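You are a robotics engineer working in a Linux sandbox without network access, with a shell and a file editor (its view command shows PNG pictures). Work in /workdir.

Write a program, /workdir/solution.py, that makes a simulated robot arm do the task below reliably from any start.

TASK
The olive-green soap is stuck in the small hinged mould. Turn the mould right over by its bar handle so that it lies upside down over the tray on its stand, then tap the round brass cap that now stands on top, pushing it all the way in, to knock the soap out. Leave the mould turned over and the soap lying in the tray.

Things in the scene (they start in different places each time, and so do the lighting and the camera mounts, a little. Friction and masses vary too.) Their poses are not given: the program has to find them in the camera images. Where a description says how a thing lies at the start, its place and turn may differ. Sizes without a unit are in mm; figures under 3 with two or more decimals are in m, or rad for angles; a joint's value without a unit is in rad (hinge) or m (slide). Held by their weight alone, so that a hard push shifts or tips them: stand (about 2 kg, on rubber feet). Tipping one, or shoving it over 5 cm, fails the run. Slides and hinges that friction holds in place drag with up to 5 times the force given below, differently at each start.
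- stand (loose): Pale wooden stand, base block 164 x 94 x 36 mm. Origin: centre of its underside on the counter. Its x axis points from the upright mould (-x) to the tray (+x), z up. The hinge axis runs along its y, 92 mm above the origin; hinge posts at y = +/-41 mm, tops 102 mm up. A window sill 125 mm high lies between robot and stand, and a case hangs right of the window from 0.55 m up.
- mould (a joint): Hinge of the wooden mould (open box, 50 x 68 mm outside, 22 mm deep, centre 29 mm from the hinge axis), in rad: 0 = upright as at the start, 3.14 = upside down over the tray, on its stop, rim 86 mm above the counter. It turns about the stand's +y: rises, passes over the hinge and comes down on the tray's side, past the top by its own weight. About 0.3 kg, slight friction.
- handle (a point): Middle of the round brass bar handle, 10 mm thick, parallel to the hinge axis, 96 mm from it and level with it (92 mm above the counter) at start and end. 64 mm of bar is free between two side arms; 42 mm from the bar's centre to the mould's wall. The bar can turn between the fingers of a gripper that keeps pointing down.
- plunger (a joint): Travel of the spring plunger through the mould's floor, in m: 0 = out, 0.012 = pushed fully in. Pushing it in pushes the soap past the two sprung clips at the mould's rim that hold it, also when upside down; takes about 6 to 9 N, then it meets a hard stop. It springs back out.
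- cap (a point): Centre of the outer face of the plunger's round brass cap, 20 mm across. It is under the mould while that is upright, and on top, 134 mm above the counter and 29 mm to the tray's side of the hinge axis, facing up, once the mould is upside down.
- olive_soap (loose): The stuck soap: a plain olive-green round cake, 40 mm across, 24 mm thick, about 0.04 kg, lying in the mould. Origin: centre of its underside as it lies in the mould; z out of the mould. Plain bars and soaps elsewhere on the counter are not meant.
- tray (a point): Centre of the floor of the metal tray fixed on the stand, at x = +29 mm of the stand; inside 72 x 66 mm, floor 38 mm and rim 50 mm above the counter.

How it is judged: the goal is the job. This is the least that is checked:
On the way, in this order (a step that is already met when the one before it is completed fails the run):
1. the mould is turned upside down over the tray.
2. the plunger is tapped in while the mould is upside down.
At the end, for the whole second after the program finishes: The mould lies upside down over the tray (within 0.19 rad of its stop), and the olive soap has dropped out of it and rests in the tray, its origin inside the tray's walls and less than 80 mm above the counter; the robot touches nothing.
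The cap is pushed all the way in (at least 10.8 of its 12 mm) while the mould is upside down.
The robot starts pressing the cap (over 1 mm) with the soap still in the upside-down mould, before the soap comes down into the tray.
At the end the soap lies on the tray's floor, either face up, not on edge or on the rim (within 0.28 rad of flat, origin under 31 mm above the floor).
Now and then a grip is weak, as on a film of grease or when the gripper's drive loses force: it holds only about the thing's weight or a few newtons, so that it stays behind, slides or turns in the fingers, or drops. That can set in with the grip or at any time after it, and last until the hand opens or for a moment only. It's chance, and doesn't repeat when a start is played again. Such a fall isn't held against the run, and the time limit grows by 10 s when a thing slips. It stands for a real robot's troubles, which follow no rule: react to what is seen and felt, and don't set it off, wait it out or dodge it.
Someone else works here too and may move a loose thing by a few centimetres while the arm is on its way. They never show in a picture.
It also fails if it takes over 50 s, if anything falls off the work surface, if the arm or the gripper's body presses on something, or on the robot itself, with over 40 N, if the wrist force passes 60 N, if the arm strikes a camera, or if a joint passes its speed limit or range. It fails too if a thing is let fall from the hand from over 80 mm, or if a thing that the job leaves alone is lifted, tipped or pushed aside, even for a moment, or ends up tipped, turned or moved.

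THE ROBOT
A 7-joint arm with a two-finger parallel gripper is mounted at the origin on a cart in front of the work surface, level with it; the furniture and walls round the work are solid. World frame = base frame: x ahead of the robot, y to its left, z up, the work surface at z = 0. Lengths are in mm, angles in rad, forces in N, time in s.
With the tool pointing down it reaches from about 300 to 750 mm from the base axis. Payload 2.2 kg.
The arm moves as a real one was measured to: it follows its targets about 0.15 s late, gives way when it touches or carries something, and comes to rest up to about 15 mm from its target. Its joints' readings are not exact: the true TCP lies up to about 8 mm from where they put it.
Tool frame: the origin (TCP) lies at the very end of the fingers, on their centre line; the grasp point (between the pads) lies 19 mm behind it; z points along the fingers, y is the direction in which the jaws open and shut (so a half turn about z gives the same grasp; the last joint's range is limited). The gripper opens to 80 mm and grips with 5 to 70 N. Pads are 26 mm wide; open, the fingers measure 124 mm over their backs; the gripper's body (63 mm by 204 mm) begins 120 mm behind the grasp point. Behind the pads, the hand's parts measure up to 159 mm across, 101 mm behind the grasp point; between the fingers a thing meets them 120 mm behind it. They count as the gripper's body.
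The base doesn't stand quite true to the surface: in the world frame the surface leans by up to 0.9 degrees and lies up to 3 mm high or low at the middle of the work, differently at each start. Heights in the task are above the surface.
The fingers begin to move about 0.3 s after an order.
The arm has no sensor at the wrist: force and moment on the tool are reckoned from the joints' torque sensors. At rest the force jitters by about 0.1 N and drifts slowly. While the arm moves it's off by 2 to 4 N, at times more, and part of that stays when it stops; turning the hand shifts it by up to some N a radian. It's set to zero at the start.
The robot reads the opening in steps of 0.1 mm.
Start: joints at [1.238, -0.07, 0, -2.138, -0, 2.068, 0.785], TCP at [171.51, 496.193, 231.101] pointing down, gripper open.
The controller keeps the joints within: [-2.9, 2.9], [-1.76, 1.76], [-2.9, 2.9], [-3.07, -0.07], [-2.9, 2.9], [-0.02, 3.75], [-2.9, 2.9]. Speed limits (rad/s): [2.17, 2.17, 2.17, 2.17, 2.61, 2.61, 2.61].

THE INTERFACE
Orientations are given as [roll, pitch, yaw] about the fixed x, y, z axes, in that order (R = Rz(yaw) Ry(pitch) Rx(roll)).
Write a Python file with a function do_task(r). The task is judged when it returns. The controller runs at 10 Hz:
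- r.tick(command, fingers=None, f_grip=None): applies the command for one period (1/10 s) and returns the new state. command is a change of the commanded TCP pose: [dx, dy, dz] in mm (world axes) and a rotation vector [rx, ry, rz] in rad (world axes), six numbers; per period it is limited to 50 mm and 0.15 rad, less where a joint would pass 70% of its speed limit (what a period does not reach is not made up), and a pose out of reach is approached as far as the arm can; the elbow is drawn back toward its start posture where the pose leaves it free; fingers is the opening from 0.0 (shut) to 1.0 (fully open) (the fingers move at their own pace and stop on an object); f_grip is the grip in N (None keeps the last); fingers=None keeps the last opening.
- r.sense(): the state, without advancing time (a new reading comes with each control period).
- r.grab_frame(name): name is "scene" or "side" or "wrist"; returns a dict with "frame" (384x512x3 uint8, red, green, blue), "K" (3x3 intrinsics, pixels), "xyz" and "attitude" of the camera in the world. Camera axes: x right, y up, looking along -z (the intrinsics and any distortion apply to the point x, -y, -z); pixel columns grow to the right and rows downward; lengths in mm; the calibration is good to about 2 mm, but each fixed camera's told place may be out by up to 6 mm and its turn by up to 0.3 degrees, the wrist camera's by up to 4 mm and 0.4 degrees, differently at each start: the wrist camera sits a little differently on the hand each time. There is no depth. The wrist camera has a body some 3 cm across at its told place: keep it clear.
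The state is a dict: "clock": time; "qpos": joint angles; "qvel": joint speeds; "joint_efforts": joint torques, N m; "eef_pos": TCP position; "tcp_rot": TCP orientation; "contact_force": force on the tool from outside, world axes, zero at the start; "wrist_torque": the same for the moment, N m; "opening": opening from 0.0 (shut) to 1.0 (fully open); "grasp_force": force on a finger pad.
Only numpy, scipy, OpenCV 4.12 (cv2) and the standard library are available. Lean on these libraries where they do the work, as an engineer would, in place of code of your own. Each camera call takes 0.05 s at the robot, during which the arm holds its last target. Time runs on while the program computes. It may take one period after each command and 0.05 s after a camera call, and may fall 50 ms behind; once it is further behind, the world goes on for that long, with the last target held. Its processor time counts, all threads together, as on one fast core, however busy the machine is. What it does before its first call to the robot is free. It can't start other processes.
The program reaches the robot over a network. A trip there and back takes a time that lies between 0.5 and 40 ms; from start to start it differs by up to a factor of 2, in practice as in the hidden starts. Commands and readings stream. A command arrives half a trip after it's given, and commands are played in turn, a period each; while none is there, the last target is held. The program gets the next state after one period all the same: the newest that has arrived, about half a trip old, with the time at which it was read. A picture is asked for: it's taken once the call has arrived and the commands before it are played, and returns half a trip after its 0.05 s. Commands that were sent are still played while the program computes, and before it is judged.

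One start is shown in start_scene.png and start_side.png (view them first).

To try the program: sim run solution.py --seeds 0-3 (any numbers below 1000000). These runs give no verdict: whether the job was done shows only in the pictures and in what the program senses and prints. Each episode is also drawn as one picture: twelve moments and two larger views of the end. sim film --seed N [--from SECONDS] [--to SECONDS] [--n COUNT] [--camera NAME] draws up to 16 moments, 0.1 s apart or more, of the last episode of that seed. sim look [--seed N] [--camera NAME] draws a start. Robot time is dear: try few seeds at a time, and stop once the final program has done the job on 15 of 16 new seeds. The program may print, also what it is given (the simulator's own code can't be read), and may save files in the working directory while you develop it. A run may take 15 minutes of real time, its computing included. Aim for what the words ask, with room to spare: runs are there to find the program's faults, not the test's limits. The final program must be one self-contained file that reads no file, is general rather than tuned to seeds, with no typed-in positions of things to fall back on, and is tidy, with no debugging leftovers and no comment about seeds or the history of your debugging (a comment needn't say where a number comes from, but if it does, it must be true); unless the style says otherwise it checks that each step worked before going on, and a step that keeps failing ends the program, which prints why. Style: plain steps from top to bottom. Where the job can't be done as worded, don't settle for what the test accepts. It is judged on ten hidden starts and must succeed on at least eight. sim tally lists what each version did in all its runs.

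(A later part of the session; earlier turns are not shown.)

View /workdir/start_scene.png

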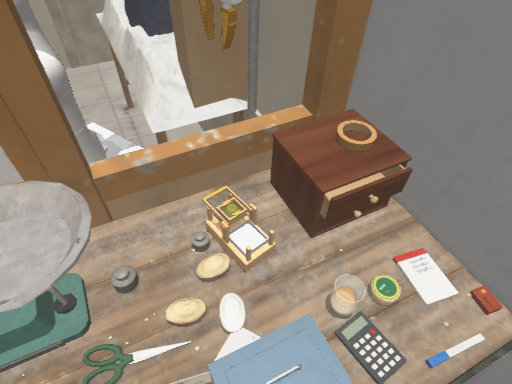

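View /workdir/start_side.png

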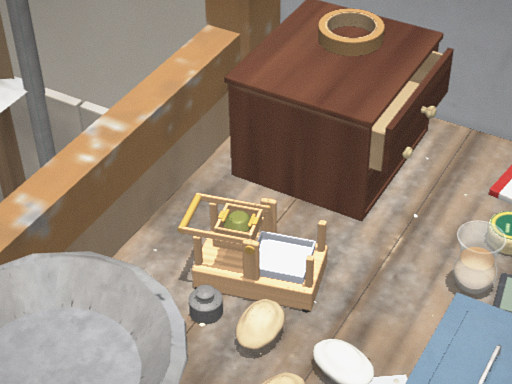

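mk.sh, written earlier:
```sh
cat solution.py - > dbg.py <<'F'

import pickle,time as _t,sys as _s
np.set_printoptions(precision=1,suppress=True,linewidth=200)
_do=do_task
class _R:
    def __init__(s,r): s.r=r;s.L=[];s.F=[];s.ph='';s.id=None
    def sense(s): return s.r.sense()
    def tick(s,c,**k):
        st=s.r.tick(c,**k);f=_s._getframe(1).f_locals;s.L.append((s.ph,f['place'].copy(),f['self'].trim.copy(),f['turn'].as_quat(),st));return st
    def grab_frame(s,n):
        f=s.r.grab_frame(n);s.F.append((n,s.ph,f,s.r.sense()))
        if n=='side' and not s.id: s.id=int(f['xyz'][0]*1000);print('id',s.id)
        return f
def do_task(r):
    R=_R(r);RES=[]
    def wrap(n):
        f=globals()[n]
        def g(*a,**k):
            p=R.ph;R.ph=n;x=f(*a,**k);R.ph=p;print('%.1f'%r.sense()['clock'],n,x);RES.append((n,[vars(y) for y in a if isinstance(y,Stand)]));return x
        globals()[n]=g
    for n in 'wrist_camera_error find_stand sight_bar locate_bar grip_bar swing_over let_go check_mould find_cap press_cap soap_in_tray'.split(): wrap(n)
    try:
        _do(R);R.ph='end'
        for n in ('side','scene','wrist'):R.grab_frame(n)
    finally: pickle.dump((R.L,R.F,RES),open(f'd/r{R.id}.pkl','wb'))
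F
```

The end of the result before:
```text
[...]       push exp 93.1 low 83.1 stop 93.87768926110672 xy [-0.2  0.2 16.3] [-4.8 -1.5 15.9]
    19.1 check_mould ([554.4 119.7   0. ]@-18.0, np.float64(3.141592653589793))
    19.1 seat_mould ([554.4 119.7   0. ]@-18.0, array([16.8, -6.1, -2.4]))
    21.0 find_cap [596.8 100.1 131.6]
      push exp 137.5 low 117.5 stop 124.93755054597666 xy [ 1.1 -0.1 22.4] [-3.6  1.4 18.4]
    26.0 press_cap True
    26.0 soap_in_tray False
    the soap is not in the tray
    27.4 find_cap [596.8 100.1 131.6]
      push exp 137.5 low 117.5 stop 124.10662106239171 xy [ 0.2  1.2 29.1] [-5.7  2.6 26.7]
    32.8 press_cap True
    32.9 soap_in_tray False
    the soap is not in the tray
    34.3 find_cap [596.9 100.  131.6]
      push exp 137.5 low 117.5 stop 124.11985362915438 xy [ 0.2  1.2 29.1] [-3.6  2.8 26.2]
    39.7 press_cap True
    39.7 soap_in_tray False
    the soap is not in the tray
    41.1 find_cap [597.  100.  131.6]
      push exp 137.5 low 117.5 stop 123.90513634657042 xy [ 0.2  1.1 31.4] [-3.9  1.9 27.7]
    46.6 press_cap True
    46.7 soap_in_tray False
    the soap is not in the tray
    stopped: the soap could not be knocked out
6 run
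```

```bash
cd /workdir; cat > t6.py <<'E'
from u import *
import solution as S,sys
T=[]
for i in sys.argv[1:]:
    L,F,RES=pickle.load(open(f'd/r{i}.pkl','rb'));st=S.Stand(**[r for r in RES if r[0]=='soap_in_tray'][-1][1][0]);row=[]
    for n,ph,f,s in F[-3:]:
        c=proj(f,st.world([29,0,70]))[0];w={'side':130,'scene':70,'wrist':220}[n]
        g=lambda im:cv2.resize(cv2.getRectSubPix(im,(w,w),tuple(c)),(384,384),interpolation=cv2.INTER_CUBIC)
        row.append(g(f['frame'][...,::-1].copy()))
        if n=='side': v=S.View(f);row.append(g(np.dstack([v.olive()*255]*3)));t=v.from_above(v.olive(),st,S.SOAP_IN_TRAY,36);print(i,t[:45].sum(),t.sum(),np.median(v.green))
    row.append(cv2.applyColorMap(np.uint8(np.clip(cv2.GaussianBlur(S.View(F[0][2]).yellow,(0,0),1),0,1)*255),cv2.COLORMAP_JET))
    T.append(np.hstack(row))
cv2.imwrite('m.png',np.vstack(T))
E
python3 t6.py 547881 561093 566270 528095
```

View /workdir/m.png

```text
547881 91 91 -0.08907986
561093 0 0 -0.085522175
566270 292 292 -0.12438393
528095 168 168 -0.07327223
```

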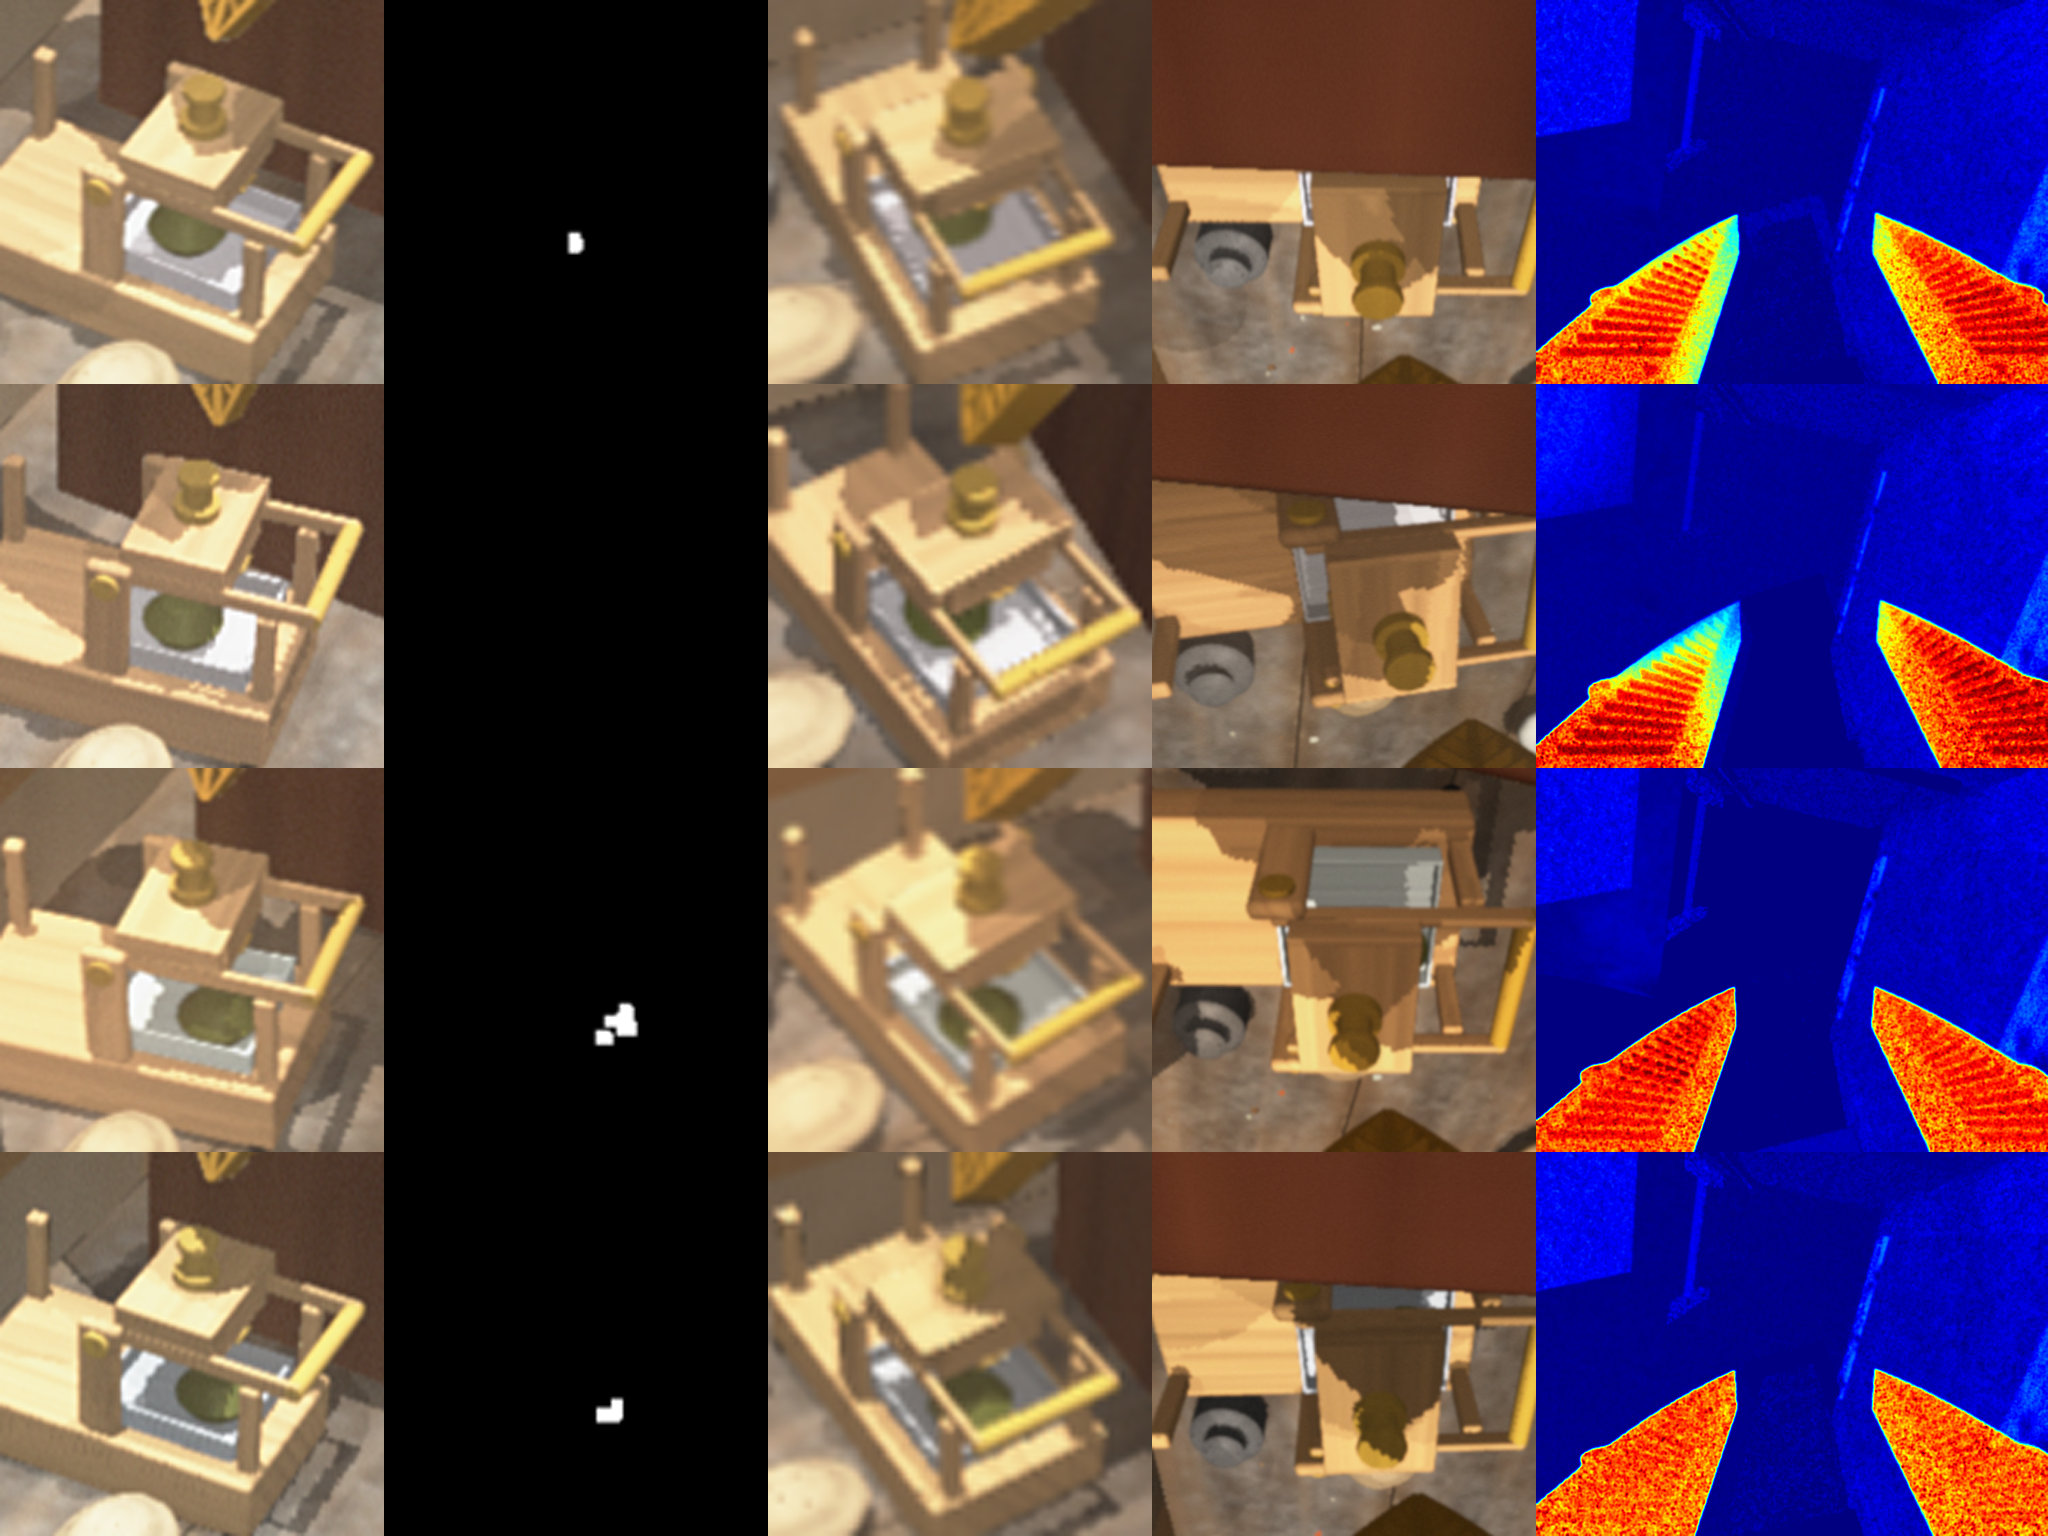

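```bash
cd /workdir; python3 - <<'E'
from ed import *
e=Ed()
e.r('''        mask = (yellow > 0.28) & (green > np.median(green) + 0.05)''','''        mask = (yellow > np.median(yellow) + 0.16) & (green > np.median(green) + 0.04)''')
e.span('def wrist_camera_error','# ---------------------------------------------------------------- choosing','''def wrist_camera_error(view, state):
    """How far the wrist camera sits beside its told place, in the tool frame, judged by where it
    sees the open fingertips. Zero if they can't be made out."""
    mask = np.uint8(cv2.GaussianBlur(view.yellow, (0, 0), 1) > 0.27)
    count, labels, stats, _ = cv2.connectedComponentsWithStats(mask)
    if count < 3:
        return np.zeros(3)
    tips = []
    for finger in np.argsort(stats[1:, cv2.CC_STAT_AREA])[-2:] + 1:
        row = stats[finger, cv2.CC_STAT_TOP]
        tips.append([np.nonzero(labels[row:row + 3] == finger)[1].mean(), row])
    tool = Rotation.from_euler("xyz", state["tcp_rot"])
    expected = state["eef_pos"] + tool.apply(TIP_CORNER) - view.place
    ray = unit(view.ray(np.mean(tips, axis=0)))
    error = tool.inv().apply(expected - ray * (ray @ expected))
    return error if np.linalg.norm(error) < 8 else np.zeros(3)


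''')
e.r('"""Friction holds the mould short of its stop: push','"""Friction may hold the mould short of its stop: push')
e.save()
from u import *
import solution as S
class A:
    def __init__(s,o):s.o=o
    def look(s,n):return S.View(s.o)
for fn in sorted(glob.glob('d/r*.pkl')):
    L,F,RES=pickle.load(open(fn,'rb'));st=S.find_stand(A(F[1][2]))
    print(fn,S.wrist_camera_error(S.View(F[0][2]),F[0][3]),st.origin,[int((lambda v:v.from_above(v.olive(),st,S.SOAP_IN_TRAY,36)[:45].sum())(S.View(f))) for n,ph,f,s in F if n=='side'])
E
sim film --seed 8 --from 23.5 --to 25 --n 16 --camera side
```

```text
d/r518313.pkl [ 2.   -0.13  0.76] [543.42  64.85   0.  ] [0, 0, 0, 0, 0, 471, 465, 464]
d/r528095.pkl [2.01 0.86 0.73] [511.36 145.97   0.  ] [0, 0, 0, 0, 0, 0, 477, 529, 457]
d/r533036.pkl [ 3.6  -1.08  1.45] [530.43  98.1    0.  ] [0, 0, 0, 0, 0, 365, 365, 367]
d/r545909.pkl [ 2.26 -1.17  0.92] [598.11 104.55   0.  ] [0, 0, 0, 0, 0, 0, 890, 876, 887]
d/r547881.pkl [0.1  0.15 0.03] [537.14 126.04   0.  ] [0, 0, 0, 0, 0, 0, 430, 580, 386, 582, 349, 621, 331, 340]
d/r552953.pkl [ 3.34 -0.86  1.33] [519.37  70.67  -0.  ] [0, 0, 0, 0, 0, 408, 411, 408]
d/r561093.pkl [ 2.54 -0.61  1.  ] [554.18 119.18   0.  ] [0, 0, 0, 0, 0, 0, 0, 277, 0, 229, 45, 246, 0, 79]
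d/r561592.pkl [-1.56 -1.21 -0.5 ] [587.5   73.78   0.  ] [0, 0, 0, 0, 0, 0, 757, 754, 758]
d/r562293.pkl [3.11 2.83 1.11] [516.52  95.15  -0.  ] [0, 0, 0, 0, 0, 0, 580, 580, 580]
d/r566270.pkl [2.56 1.25 0.93] [494.3  108.15   0.  ] [0, 0, 0, 0, 0, 0, 494, 480, 495]
picture: /workdir/pics/part_3_8.png
```

```bash
cd /workdir; python3 - <<'E'
from u import *
import solution as S
im=cv2.imread('pics/part_3_8.png');h,w=im.shape[0]//4,im.shape[1]//4
T=[cv2.resize(im[i*h+int(h*.42):i*h+int(h*.8),j*w+int(w*.3):j*w+int(w*.6)],(250,240),interpolation=cv2.INTER_CUBIC) for i in range(4) for j in range(4)]
top=np.vstack([np.hstack(T[:8]),np.hstack(T[8:])]);T=[]
cm=lambda x:cv2.applyColorMap(np.uint8(np.clip(x,0,1)*255),cv2.COLORMAP_JET)
for fn in sorted(glob.glob('d/r*.pkl')):
    L,F,RES=pickle.load(open(fn,'rb'));st=S.Stand(**[r for r in RES if r[0]=='soap_in_tray'][-1][1][0]);col=[]
    i=[k for k,x in enumerate(F) if x[0]=='wrist' and x[1]==''][1]
    for f in (F[i-1][2],F[-3][2]):
        v=S.View(f);g=lambda im:v.from_above(im,st,S.SOAP_IN_TRAY,50)
        col+=[g(f['frame'][...,::-1].copy()),cm(cv2.GaussianBlur(g(v.yellow)-np.median(v.yellow),(0,0),1.5)/.4)]
    col.append(cm(cv2.GaussianBlur(g(v.green)-np.median(v.green),(0,0),1.5)/.3+.5))
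    T.append(cv2.resize(np.vstack(col),(200,1000)))
cv2.imwrite('m.png',np.vstack([top,np.hstack(T)]))
E
```

View /workdir/m.png

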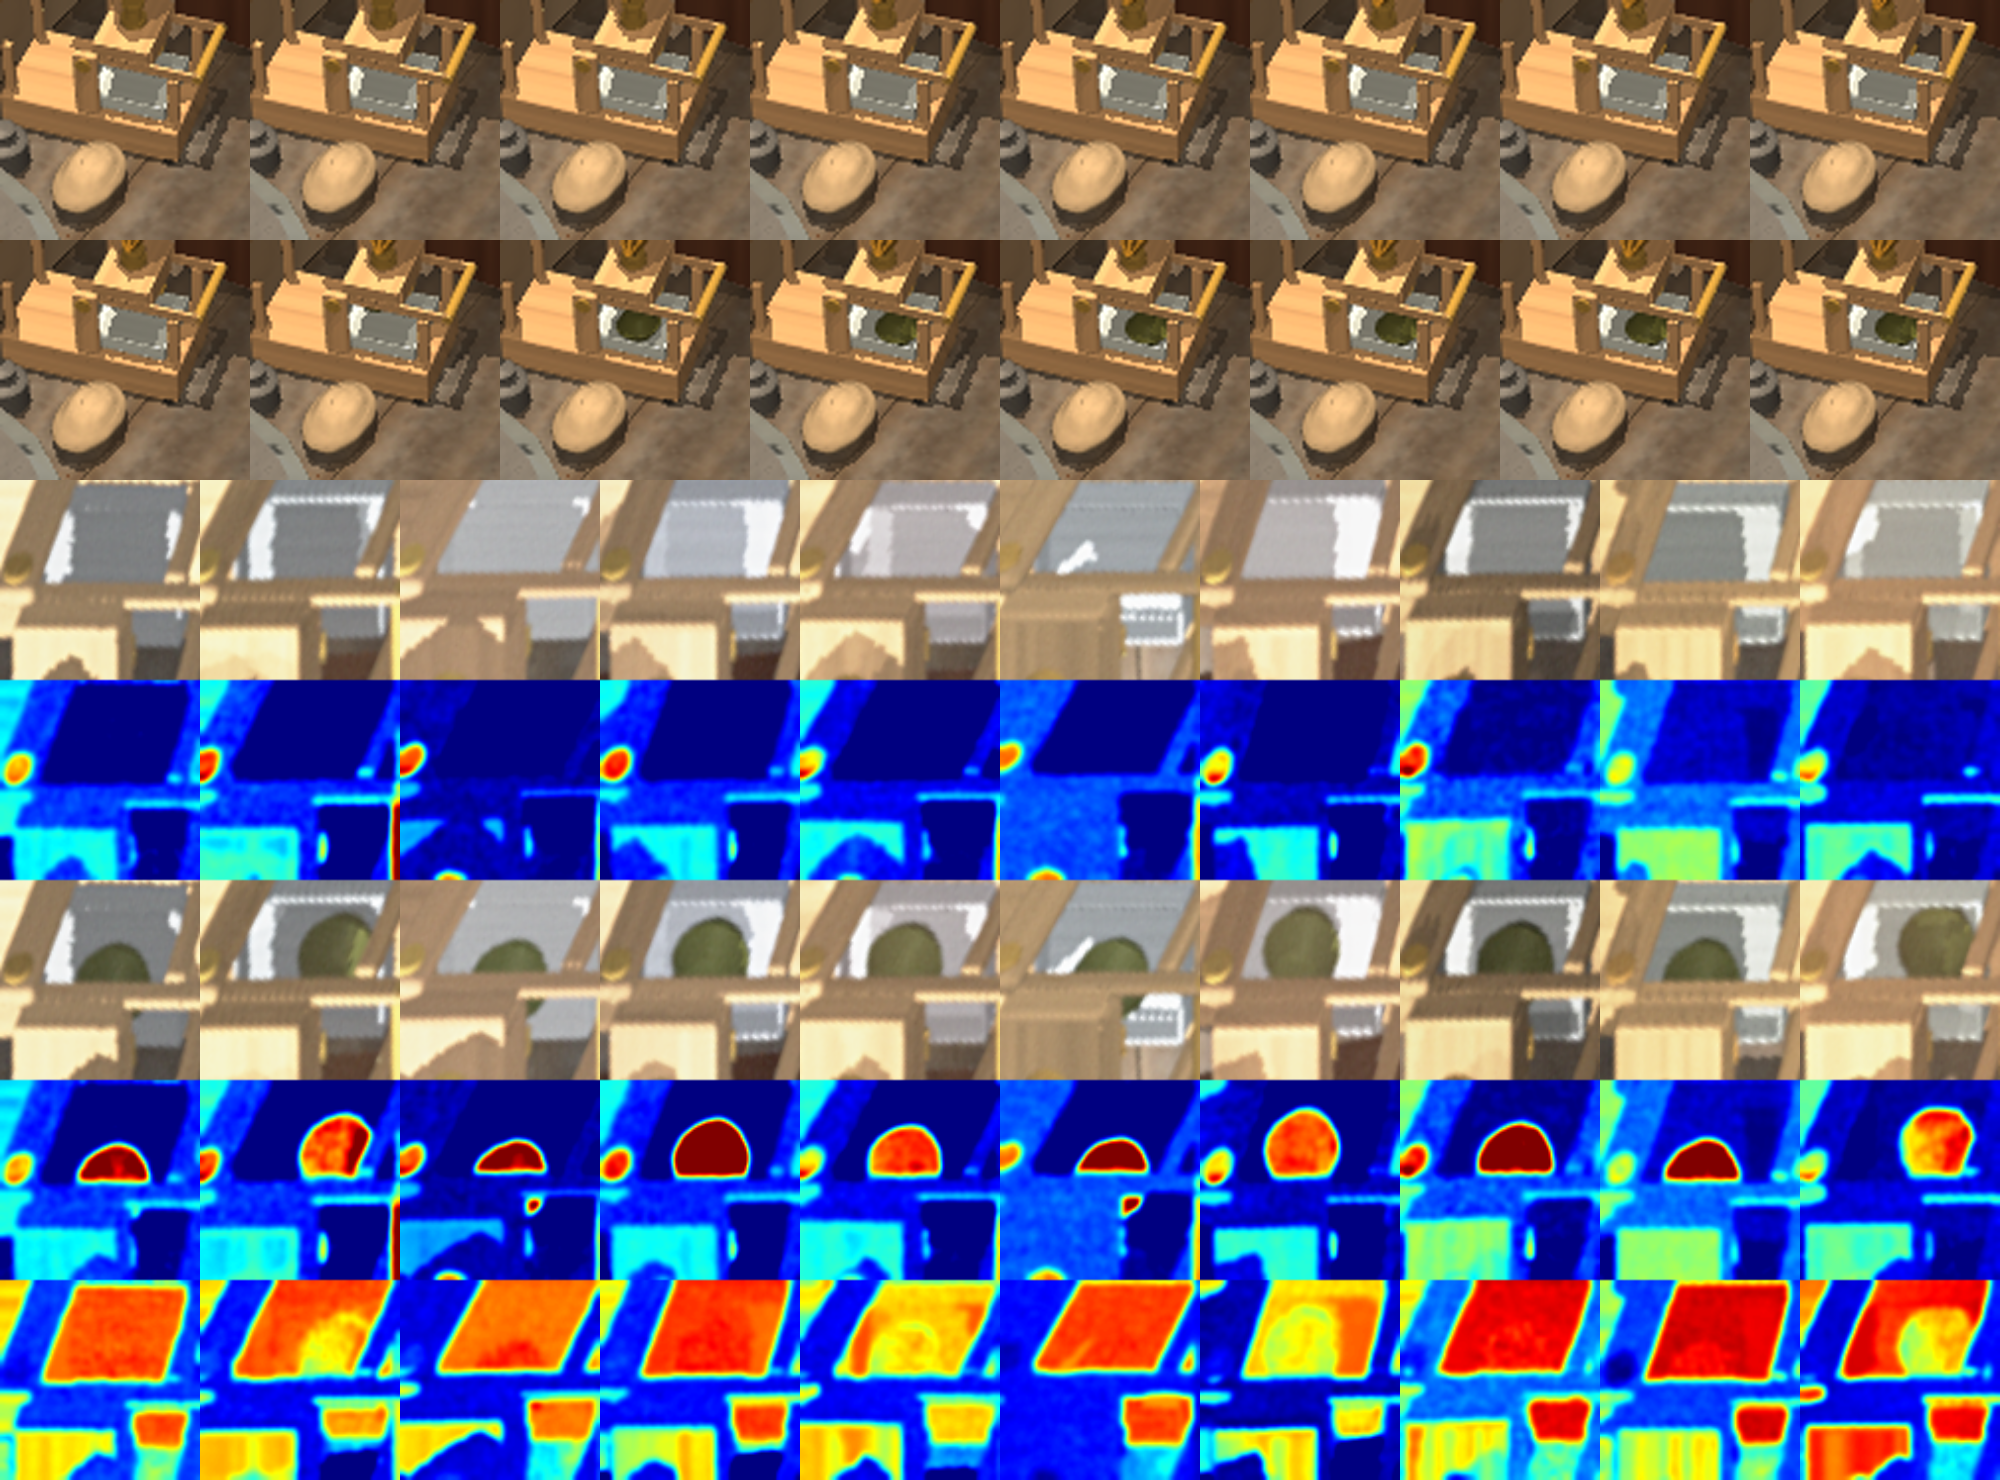

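```bash
cd /workdir; python3 - <<'E'
from ed import *
e=Ed()
e.span('        mask = (yellow > np.median','    def from_above','''        return np.uint8((yellow > np.median(yellow) + 0.2) & (green > np.median(green) + greener))

''')
e.r('''    def olive(self):
''','''    def olive(self, greener):
        """Mask of what is yellower than most of the picture, and greener by the given amount."""
''')
e.r('view.olive())\n        for blob','view.olive(greener=0.04))\n        for blob')
e.span('    tray = view.from_above(view.olive','def wrist_camera_error','''    tray = view.from_above(view.olive(greener=-0.03), stand, SOAP_IN_TRAY, 30)
    return tray[:36].sum() > 50         # the mould hides the tray's far half


''')
e.save()
E
cat > t7.py <<'E'
from u import *
import solution as S,sys,os
class A:
    def __init__(s,o):s.o=o
    def look(s,n):return S.View(s.o)
T=[]
for fn in sorted(glob.glob('d/r*.pkl'),key=os.path.getmtime)[-int(sys.argv[1]):]:
    L,F,RES=pickle.load(open(fn,'rb'));st=S.find_stand(A(F[1][2]))
    R=[r for r in RES if r[0]=='soap_in_tray']
    if R: st=S.Stand(**R[-1][1][0])
    print(fn,[int((lambda v:v.from_above(v.olive(-.03),st,S.SOAP_IN_TRAY,30)[:36].sum())(S.View(f))) for n,ph,f,s in F if n=='side'][3:])
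    for cam,w,k in (('side',64,3),('scene',40,1)):
        fs=[f for n,ph,f,s in F if n==cam][-k:]
        if not fs: T.append(np.zeros((330,330,3),'u1'));continue
        im=np.mean([f['frame'][...,::-1] for f in fs],0).astype('f')
        c=cv2.resize(cv2.getRectSubPix(im,(w,w),tuple(proj(fs[0],st.world([29,0,48]))[0])),(330,330),interpolation=cv2.INTER_CUBIC)
        lo=np.percentile(c.mean(2),4);x=np.uint8(np.clip((c-lo)*3+80,0,255));cv2.putText(x,fn[3:9],(5,20),0,.6,(0,0,255),2);T.append(x)
T+=[T[0]*0]*(-len(T)%6)
cv2.imwrite('m.png',np.vstack([np.hstack(T[i:i+6]) for i in range(0,len(T),6)]))
E
python3 t7.py 10
```

View /workdir/m.png

```text
d/r518313.pkl [0, 0, 538, 532, 536]
d/r562293.pkl [0, 0, 0, 642, 642, 645]
d/r533036.pkl [0, 0, 433, 429, 436]
d/r552953.pkl [0, 0, 469, 472, 463]
d/r561592.pkl [0, 0, 0, 793, 782, 799]
d/r545909.pkl [0, 0, 0, 928, 931, 923]
d/r528095.pkl [0, 0, 0, 755, 758, 751]
d/r547881.pkl [0, 0, 0, 735, 754, 729, 750, 730, 743, 728, 733]
d/r566270.pkl [0, 0, 0, 758, 753, 762]
d/r561093.pkl [0, 0, 0, 924, 921, 921, 937, 916, 936, 921, 924]
```

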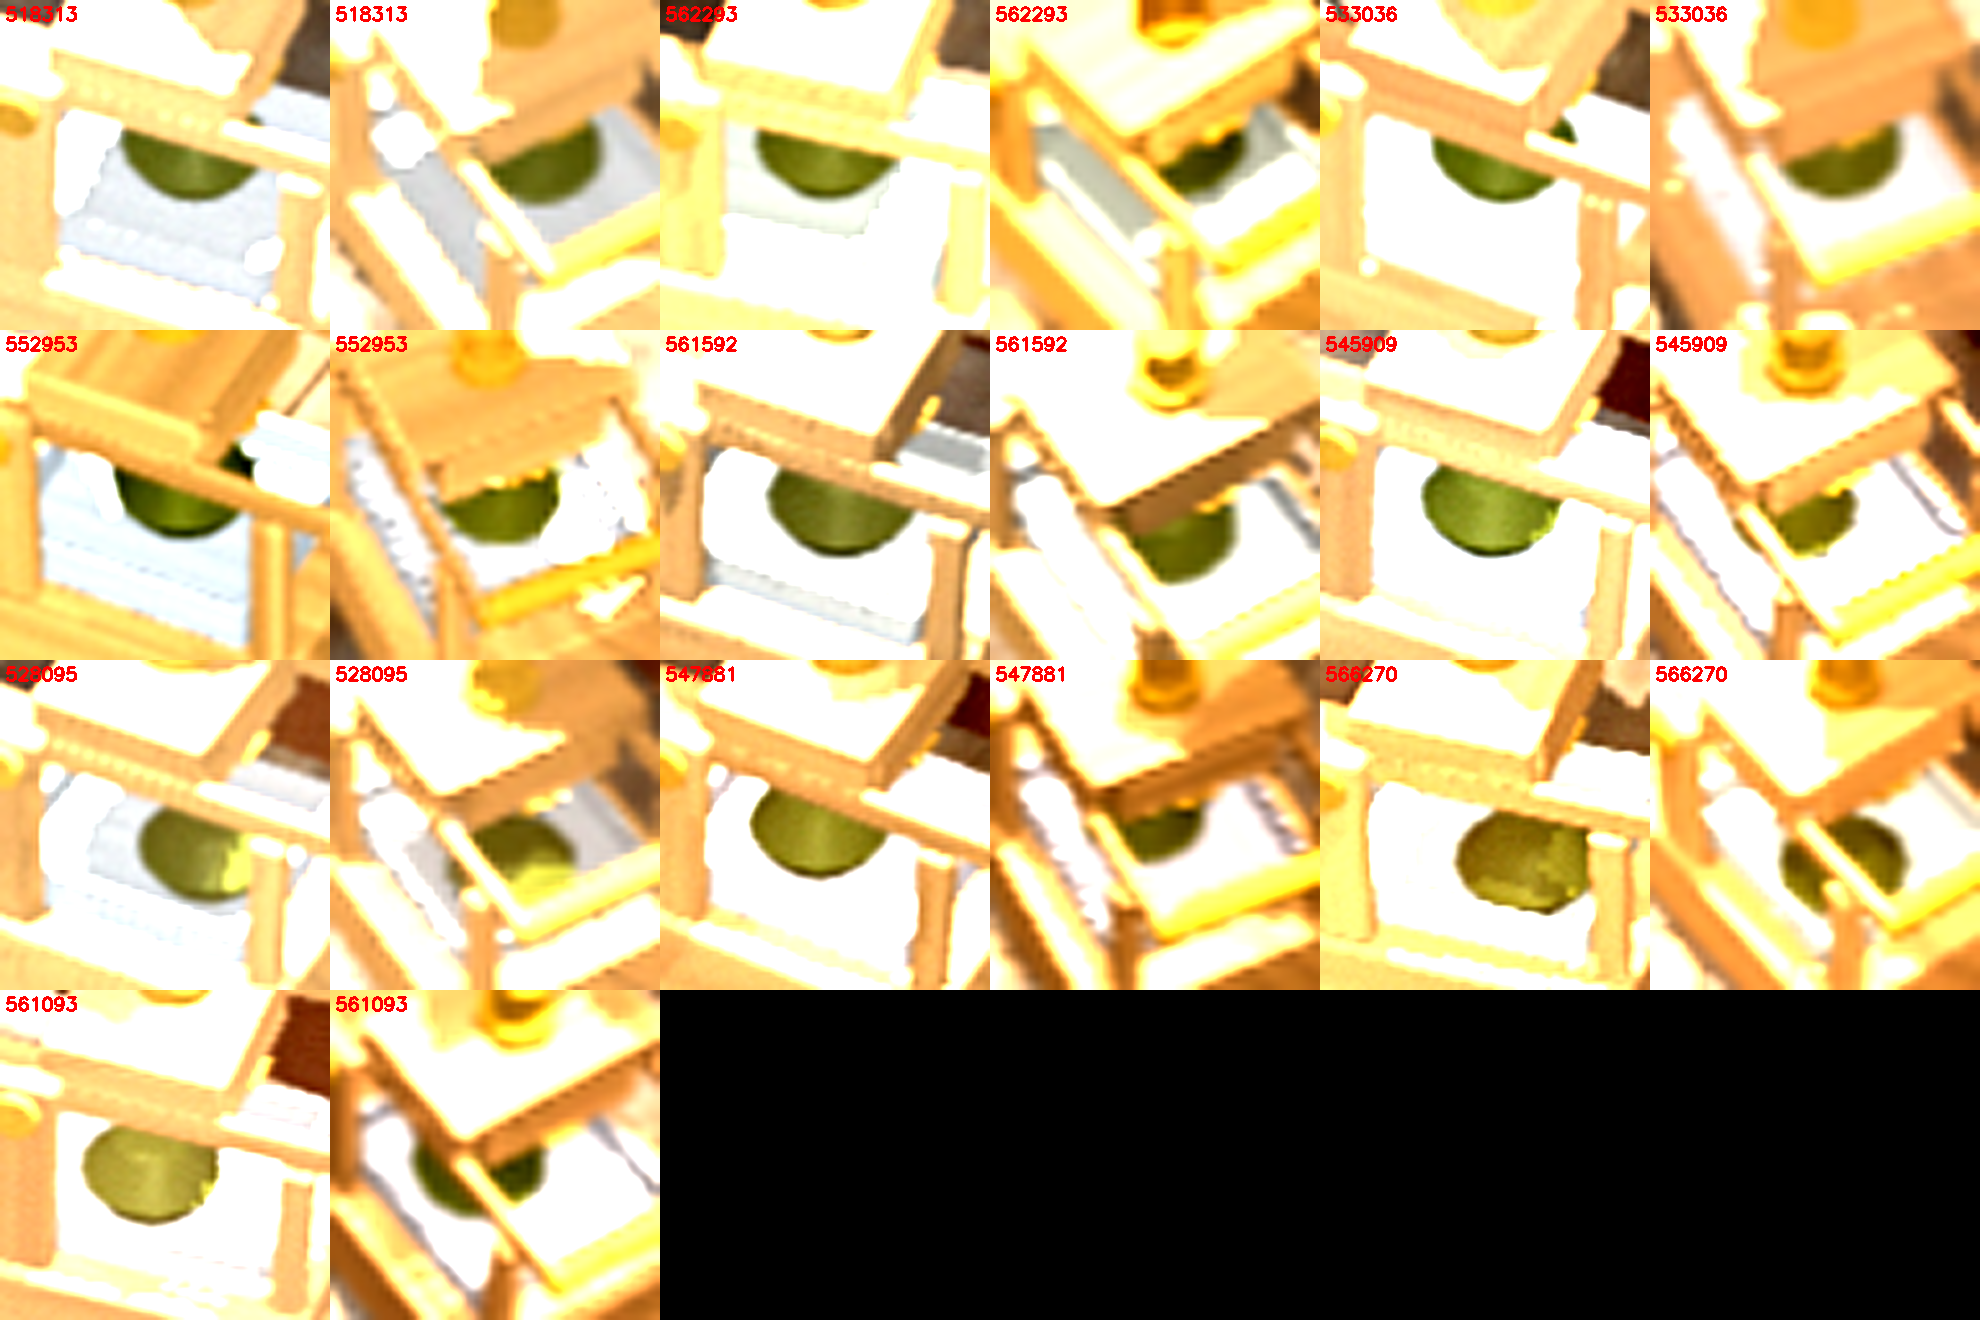

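```bash
cd /workdir; sh mk.sh; cp dbg.py dbg2.py; cat >> dbg2.py <<'E'
_hb=holds_bar;_n=[0]
def holds_bar(arm):
    _n[0]+=1
    return _hb(arm) and _n[0]!={533036:15,552953:27,566270:22}.get(arm.robot.id,10)
E
sim run dbg2.py --seeds 0,2,8 | grep -v -e let_go -e sight_bar
cat > cl.py <<'E'
from u import *
import sys,clr,c5,os,solution as S
clr.CASE[:]=S.WINDOW.apply([[224,78,0],[355,78,0],[355,-50,0],[224,-50,0]])[:,:2]
for fn in sorted(glob.glob('d/r*.pkl'),key=os.path.getmtime)[-int(sys.argv[1]):]:
    L,F,RES=pickle.load(open(fn,'rb'))
    C=np.array([[clr.clear(s['qpos']).min(),*c5.hand(s['eef_pos'],Ro.from_euler('xyz',s['tcp_rot']))] for *_,s in L])
    print(fn,[(round(C[i,k]),L[i][0],round(L[i][4]['clock'],1)) for k,i in enumerate(C.argmin(0))],max(np.linalg.norm(s['contact_force']) for ph,*_,s in L if ph in('swing_over','grip_bar','let_go')).round(1))
E
python3 cl.py 10
```

```text
seed 0: ran (34.15 s)
  peaks (forces smoothed over 0.04 s; joint_speed as a share of its limit): {'wrist_N': 17.24, 'joint_speed': 0.41}
  printed:
    0.1 wrist_camera_error [ 3.6 -1.1  1.5]
    id 533036
    0.2 find_stand [530.1  97.6   0. ]@-28.6
    5.6 locate_bar ([530.1  97.6   0. ]@-28.6, array([14.1, -5.3,  0. ]))
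    8.2 grip_bar True
    the mould jams
    9.6 swing_over None
    11.6 check_mould ([530.1  97.6   0. ]@-28.6, np.float64(0.9250245035569946))
    15.4 grip_bar True
    18.3 swing_over None
    20.3 check_mould ([530.1  97.6   0. ]@-28.6, np.float64(2.7576202181510405))
      push exp 127.6 low 86.0 stop 98.25212846851953 xy [ 1.5 -0.2 16.2] [ 1.3 -0.6 11.5]
    26.2 check_mould ([530.1  97.6   0. ]@-28.6, np.float64(3.141592653589793))
    26.2 seat_mould ([530.1  97.6   0. ]@-28.6, array([14.1, -5.3,  1.6]))
    28.2 find_cap [568.3  73.5 135.6]
      push exp 142.2 low 122.2 stop 129.39294202774664 xy [ 1.   0.9 19.7] [ 0.6 -0.1 13.9]
    32.4 press_cap True
    32.5 soap_in_tray True
    32.6 check_mould ([530.1  97.6   0. ]@-28.6, np.float64(3.141592653589793))
    done: the mould is turned over and the soap lies in the tray
seed 2: ran (34.73 s)
  peaks (forces smoothed over 0.04 s; joint_speed as a share of its limit): {'wrist_N': 18.72, 'joint_speed': 0.34}
  printed:
    0.1 wrist_camera_error [ 3.3 -0.9  1.3]
    id 552953
    0.1 find_stand [519.3  70.5   0. ]@-27.2
    5.7 locate_bar ([519.3  70.5   0. ]@-27.2, array([ 9.5, -9. , -6.3]))
    8.6 grip_bar True
    the mould jams
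    11.2 swing_over None
    13.1 check_mould ([519.3  70.5   0. ]@-27.2, np.float64(1.9024088846738192))
    16.8 grip_bar True
    18.5 swing_over None
    20.5 check_mould ([519.3  70.5   0. ]@-27.2, np.float64(2.775073510670984))
      push exp 119.7 low 79.7 stop 95.29063333162136 xy [ 0.5 -0.2 16.1] [ 1.4  0.2 16.5]
    26.2 check_mould ([519.3  70.5   0. ]@-27.2, np.float64(3.141592653589793))
    26.2 seat_mould ([519.3  70.5   0. ]@-27.2, array([ 9.5, -9. , -2.4]))
    28.1 find_cap [549.3  44.4 131.6]
      push exp 138.9 low 118.9 stop 125.80478762880584 xy [ 0.7  0.2 21.9] [-0.8  2.3 19.5]
    33.0 press_cap True
    33.1 soap_in_tray True
    33.2 check_mould ([519.3  70.5   0. ]@-27.2, np.float64(3.141592653589793))
    done: the mould is turned over and the soap lies in the tray
seed 8: ran (33.7 s)
  peaks (forces smoothed over 0.04 s; joint_speed as a share of its limit): {'wrist_N': 17.9, 'joint_speed': 0.24}
  printed:
    0.1 wrist_camera_error [2.6 1.3 0.9]
    id 566270
    0.1 find_stand [493.7 106.3   0. ]@-18.9
    5.2 locate_bar ([493.7 106.3   0. ]@-18.9, array([ 4.1,  9.4, -0.7]))
    8.6 grip_bar True
    the mould jams
    10.7 swing_over None
    12.6 check_mould ([493.7 106.3   0. ]@-18.9, np.float64(1.3962634015954636))
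    16.2 grip_bar True
    18.6 swing_over None
    20.6 check_mould ([493.7 106.3   0. ]@-18.9, np.float64(3.12413936106985))
      push exp 96.7 low 85.3 stop 94.83789300221626 xy [-0.9  0.2 16.2] [-2.5  1.  17.1]
    25.6 check_mould ([493.7 106.3   0. ]@-18.9, np.float64(3.141592653589793))
    25.6 seat_mould ([493.7 106.3   0. ]@-18.9, array([ 4.1,  9.4, -1. ]))
    27.3 find_cap [529.  102.6 133. ]
      push exp 139.7 low 119.7 stop 125.88702334504111 xy [ 0.2 -1.  21.2] [-0.5  4.2 22. ]
    32.0 press_cap True
    32.1 soap_in_tray True
    32.2 check_mould ([493.7 106.3   0. ]@-18.9, np.float64(3.141592653589793))
    done: the mould is turned over and the soap lies in the tray
seed 0 drawn, picture: /workdir/pics/film_26_0.png
seed 2 drawn, picture: /workdir/pics/film_26_2.png
seed 8 drawn, picture: /workdir/pics/film_26_8.png
3 run
d/r518313.pkl [(23, 'swing_over', 9.8), (5, 'let_go', 13.2), (10, 'swing_over', 8.6)] 10.7
d/r562293.pkl [(22, 'seat_mould', 20.2), (16, 'let_go', 13.7), (16, 'grip_bar', 7.0)] 15.7
d/r561592.pkl [(17, 'seat_mould', 19.4), (-3, 'swing_over', 8.9), (27, 'seat_mould', 18.2)] 8.9
d/r545909.pkl [(11, 'seat_mould', 16.3), (10, 'swing_over', 8.2), (14, 'grip_bar', 6.7)] 9.4
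d/r528095.pkl [(10, 'seat_mould', 16.4), (18, 'let_go', 13.0), (3, 'grip_bar', 6.7)] 9.6
d/r547881.pkl [(8, '', 20.3), (9, 'grip_bar', 8.1), (16, 'grip_bar', 8.2)] 10.1
d/r561093.pkl [(5, '', 19.2), (12, 'grip_bar', 7.8), (12, 'grip_bar', 7.9)] 10.4
d/r533036.pkl [(26, '', 26.6), (12, 'grip_bar', 7.9), (19, 'seat_mould', 25.1)] 11.1
d/r566270.pkl [(0, 'locate_bar', 2.8), (28, 'let_go', 19.2), (22, 'seat_mould', 24.5)] 9.2
d/r552953.pkl [(20, '', 26.5), (-1, 'let_go', 19.2), (15, 'seat_mould', 24.9)] 9.2
```

```bash
cd /workdir; python3 - <<'E'
from u import *
import solution as S
W=S.WINDOW.inv();A=[];b=[]
for fn in sorted(glob.glob('d/r*.pkl')):
    L,F,RES=pickle.load(open(fn,'rb'));err=S.wrist_camera_error(S.View(F[0][2]),F[0][3]);z0=[r for r in RES if r[0]=='press_cap'][0][1][0]['origin'][2];rows=[]
    for n,ph,f,s in F[1:]:
        if n!='wrist':continue
        v=S.View(f);v.place+=Ro.from_euler('xyz',s['tcp_rot']).apply(err)
        m=cv2.GaussianBlur(v.green,(0,0),1.2)<-.45
        pts=[]
        for c in range(200,400,10):
            if m[2,c]:
                r=np.argmin(m[2:,c])+1.5;d=W.apply(v.ray((c,r)));p=W.apply(v.place);P=p+d*(178+z0-p[2])/d[2]
                if 340<P[0]<500 and r>6: pts.append([P[0],P[1],d[1]/d[2]])
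        if len(pts)>4: rows.append(np.median(pts,0))
    print(fn,round(z0,1),*rows[:4])
o3,l=pickle.load(open('d/p3.pkl','rb'))
B=pickle.load(open(sorted(glob.glob('d/p0*'))[0],'rb'))['side']
P=onz(B,((1760-1024)/2,214),5);print(W.apply(P),[(z,proj(B,P+[0,0,z])*2+[1024,0]) for z in (165,175,185)])
E
```

```text
d/r518313.pkl -7.0
d/r528095.pkl -0.2 [382.17 476.21   0.25] [408.09 475.85   0.42] [418.57 475.3    0.51]
d/r533036.pkl 1.6 [438.29 476.28   0.32] [455.59 477.48   0.4 ]
d/r545909.pkl -0.2 [452.87 479.42   0.41] [369.94 478.26   0.59] [478.15 479.59   0.59] [482.37 478.84   0.72]
d/r547881.pkl -0.4 [400.54 477.78   0.39] [447.71 477.5    0.59] [444.26 476.95   0.66] [444.61 476.94   0.66]
d/r552953.pkl -2.4
d/r561093.pkl -2.4 [402.52 482.55   0.37] [450.14 483.32   0.38] [451.35 483.08   0.42] [450.06 483.16   0.43]
d/r561592.pkl -2.8 [461.02 475.86   0.29] [375.21 475.36   0.44] [490.42 475.26   0.58]
d/r562293.pkl -5.0 [430.25 479.6    0.34]
d/r566270.pkl -1.0 [383.87 461.71  -0.13] [403.74 479.98   0.27] [397.94 479.94   0.35]
[528.07 488.07   5.  ] [(165, array([[1776.18,  244.6 ]])), (175, array([[1777.25,  232.5 ]])), (185, array([[1778.33,  220.28]]))]
```

```bash
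cd /workdir; python3 - <<'E'
from ed import *
e=Ed()
e.r('[[315, 472, 0], [570, 760, 185]]','[[315, 475, 0], [570, 760, 181]]')
e.r('[[80, -8, -185, 19]]','[[80, -8, -185, 24]]')
e.r('lean=None, speed=180','lean, speed=180')
e.r('arm.go_to(seen, OVERHEAD, speed=250)','arm.go_to(seen, OVERHEAD, plan_leans(seen, [OVERHEAD])[0], speed=250)')
e.r('''        lean = plan_leans(stand, [SIDE_ARM + [0, 7, 15]], last_back=BACK_BY_MOULD)[0]
''','''        stroke = SIDE_ARM + [[0, 7, 65], [0, 7, 15]]
        lean = plan_leans(stand, stroke, last_back=BACK_BY_MOULD)[-1]
''')
e.r('''        arm.withdraw(home + (85 if stopped is None else 60) * UP)
''','''        arm.draw_back(105 if stopped is None else 85)
''')
e.r('''    arm.withdraw(arm.wanted + 80 * unit(0.3 * UP - arm.turn.apply(UP)))''','''    arm.draw_back(80)''')
e.r('''        arm.withdraw(arm.wanted + 20 * UP)      #''','''        arm.draw_back(20)       #''')
e.r('''    def give_way''','''    def draw_back(self, distance):
        """Withdraw along the fingers, only a little more steeply."""
        self.withdraw(self.wanted + distance * unit(0.3 * UP - self.turn.apply(UP)))

    def give_way''')
e.r('''    def withdraw(self, place):
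''','''    def withdraw(self, place):
        """Move out of contact."""
''')
e.save()
E
cat > t2.py <<'E'
from fake import *
import clr,solution as S,sys,time
from multiprocessing import Pool
clr.CASE[:]=S.WINDOW.apply([[224,78,0],[355,78,0],[355,-50,0],[224,-50,0]])[:,:2]
FING=np.array([[x,s*y,z] for x in (-13,13) for s in (-1,1) for y,z in ((23,0),(37,-30),(44,-45),(51,-60),(57,-75),(61,-90),(61,-120))])
BODY=np.array([[32,y,z] for y in np.linspace(-102,102,15) for z in (-139,-170,-200)])
def sd(d): return (np.linalg.norm(np.maximum(d,0),axis=1)+np.minimum(d.max(1),0)).min()
def boxd(P):
    n,a,z=S.WINDOW.inv().apply(np.atleast_2d(P)).T;return min(sd(np.c_[477-a,z-179,np.maximum(318-n,n-570)]),sd(np.c_[z-125,np.maximum(160-n,n-228)]))
hand=lambda p,R:(boxd(p+R.apply([80,-8,-185]))-15,boxd(p+R.apply(BODY)),boxd(p+R.apply(FING)))
def job(a):
    st=S.Stand(np.array([a[0],a[1],0.]),np.radians(a[2]));r=Fake([0,1,1,1,1,1,0],.05)
    tk=r.tick;r.tick=lambda c,**k:tk(c)
    S.View=lambda x:0;S.wrist_camera_error=lambda *a:0;S.holds_bar=lambda a:True;S.Arm.look=lambda *a:0
    S.Arm.in_contact=property(lambda s:True,lambda s,v:None)
    arm=S.Arm(r);marks=[0];m=lambda:marks.append(len(r.H))
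    S.sight_bar=lambda *a:(m(),(np.zeros(3),np.array([len(marks),0,1.])))[1];S.look_again=lambda a,s,t:(s,False)
    S.check_mould=lambda a,s:(m(),(s,2.77))[1];S.find_cap=lambda v,s:s.world(S.CAP);S.soap_in_tray=lambda *a:True
    def pd(s,expected,force,lowest):
        s.move([(np.r_[s.wanted[:2],lowest+10],s.turn)],25);return lowest+10
    S.Arm.push_down=pd
    x=S.turn_mould(arm,st);x=S.seat_mould(arm,*x);S.knock_out_soap(arm,*x);m()
    C=np.array([[clr.clear(q).min(),*hand(p,Ro.from_matrix(fk(q)[-1][:3,:3]))] for t,p,q in r.H])
    return f'{a} '+'|'.join('%3.0f %3.0f %3.0f %3.0f'%tuple(C[i:j].min(0)) for i,j in zip(marks,marks[1:]))
if __name__=='__main__':
    for s in Pool(4).map(job,((550,25,-35),(525,55,-33),(495,65,-28),(525,55,-15),(595,55,-35),(595,55,-15),(625,55,-25),(538,92,-26),(500,115,-18),(480,100,-25),(520,135,-25),(540,135,-35),(568,108,-18),(600,110,-20),(600,110,-35),(560,155,-25))):print(s)
E
OMP_NUM_THREADS=1 python3 t2.py
```

```text
(550, 25, -35)  31 103 102  85| 15  73  82  94|  9  19  65  78|  8  22  46  70| 25  26  50  80
(525, 55, -33)  32 106 113  85| 19  88  97  52| 14  15  37  27| 15  19  33  55| 19  42  70  66
(495, 65, -28)  29 108 129  85| 39  59  62  40| 16  24  49  12| 18  30  46  68| 21  34  74  77
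(525, 55, -15)  29 108 122  86| 31  64  66  47| 14  28  34  27| 20  29  31  37| 29  33  52  53
(595, 55, -35)  36 108 119  71| 25  88  74  59| 16  23  39  58| 13  43  34  42| 26  39  49  52
(595, 55, -15)  34 119 126  65| 16  79  75  75| 13  19  33  53| 22  39  31  17| 33  30  40  25
(625, 55, -25)  37 113 122  56| 20  88  78  65|-57  24  42  57|-64 -37 -60 -23|136  46  50  41
(538, 92, -26)  33 123 123  77| 33  81  74  46| 27  25  32  21| 29  28  24  18| 31  48  51  30
(500, 115, -18)  34 115 123  82| 19 110  87  24| 16  38  43   1| 22  46  30  19| 26  52  53  36
(480, 100, -25)  33 108 121  84| 17 103  96  17| 14  28  56  -8| 22  36  33  48| 26  42  60  58
(520, 135, -25)  36 132 133  64| 44  94  70  30| 34  33  14   1| 16  60  25  18| 18  60  54  27
(540, 135, -35)  35 145 136  57| 38  93  81  33| 32  30  17  23| 17  47  36   7| 27  42  47  22
(568, 108, -18)  35 134 131  54| 35  85  72  49| 30  32  29  15|  7  68  34   9| 10  42  41  20
(600, 110, -20)  38 125 129  43| 30  92  81  36| 28  27  16  21| -4  77  35   1| -2  51  48  10
(600, 110, -35)  38 129 128  46| 32 102  86  25| 28  35  19  24|  8  64  45  10| 10  54  54  20
(560, 155, -25)  37 152 140  38| 32 108  87  22| 26  48  21  12| -6  83  36  -2| -5  73  46   6
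```

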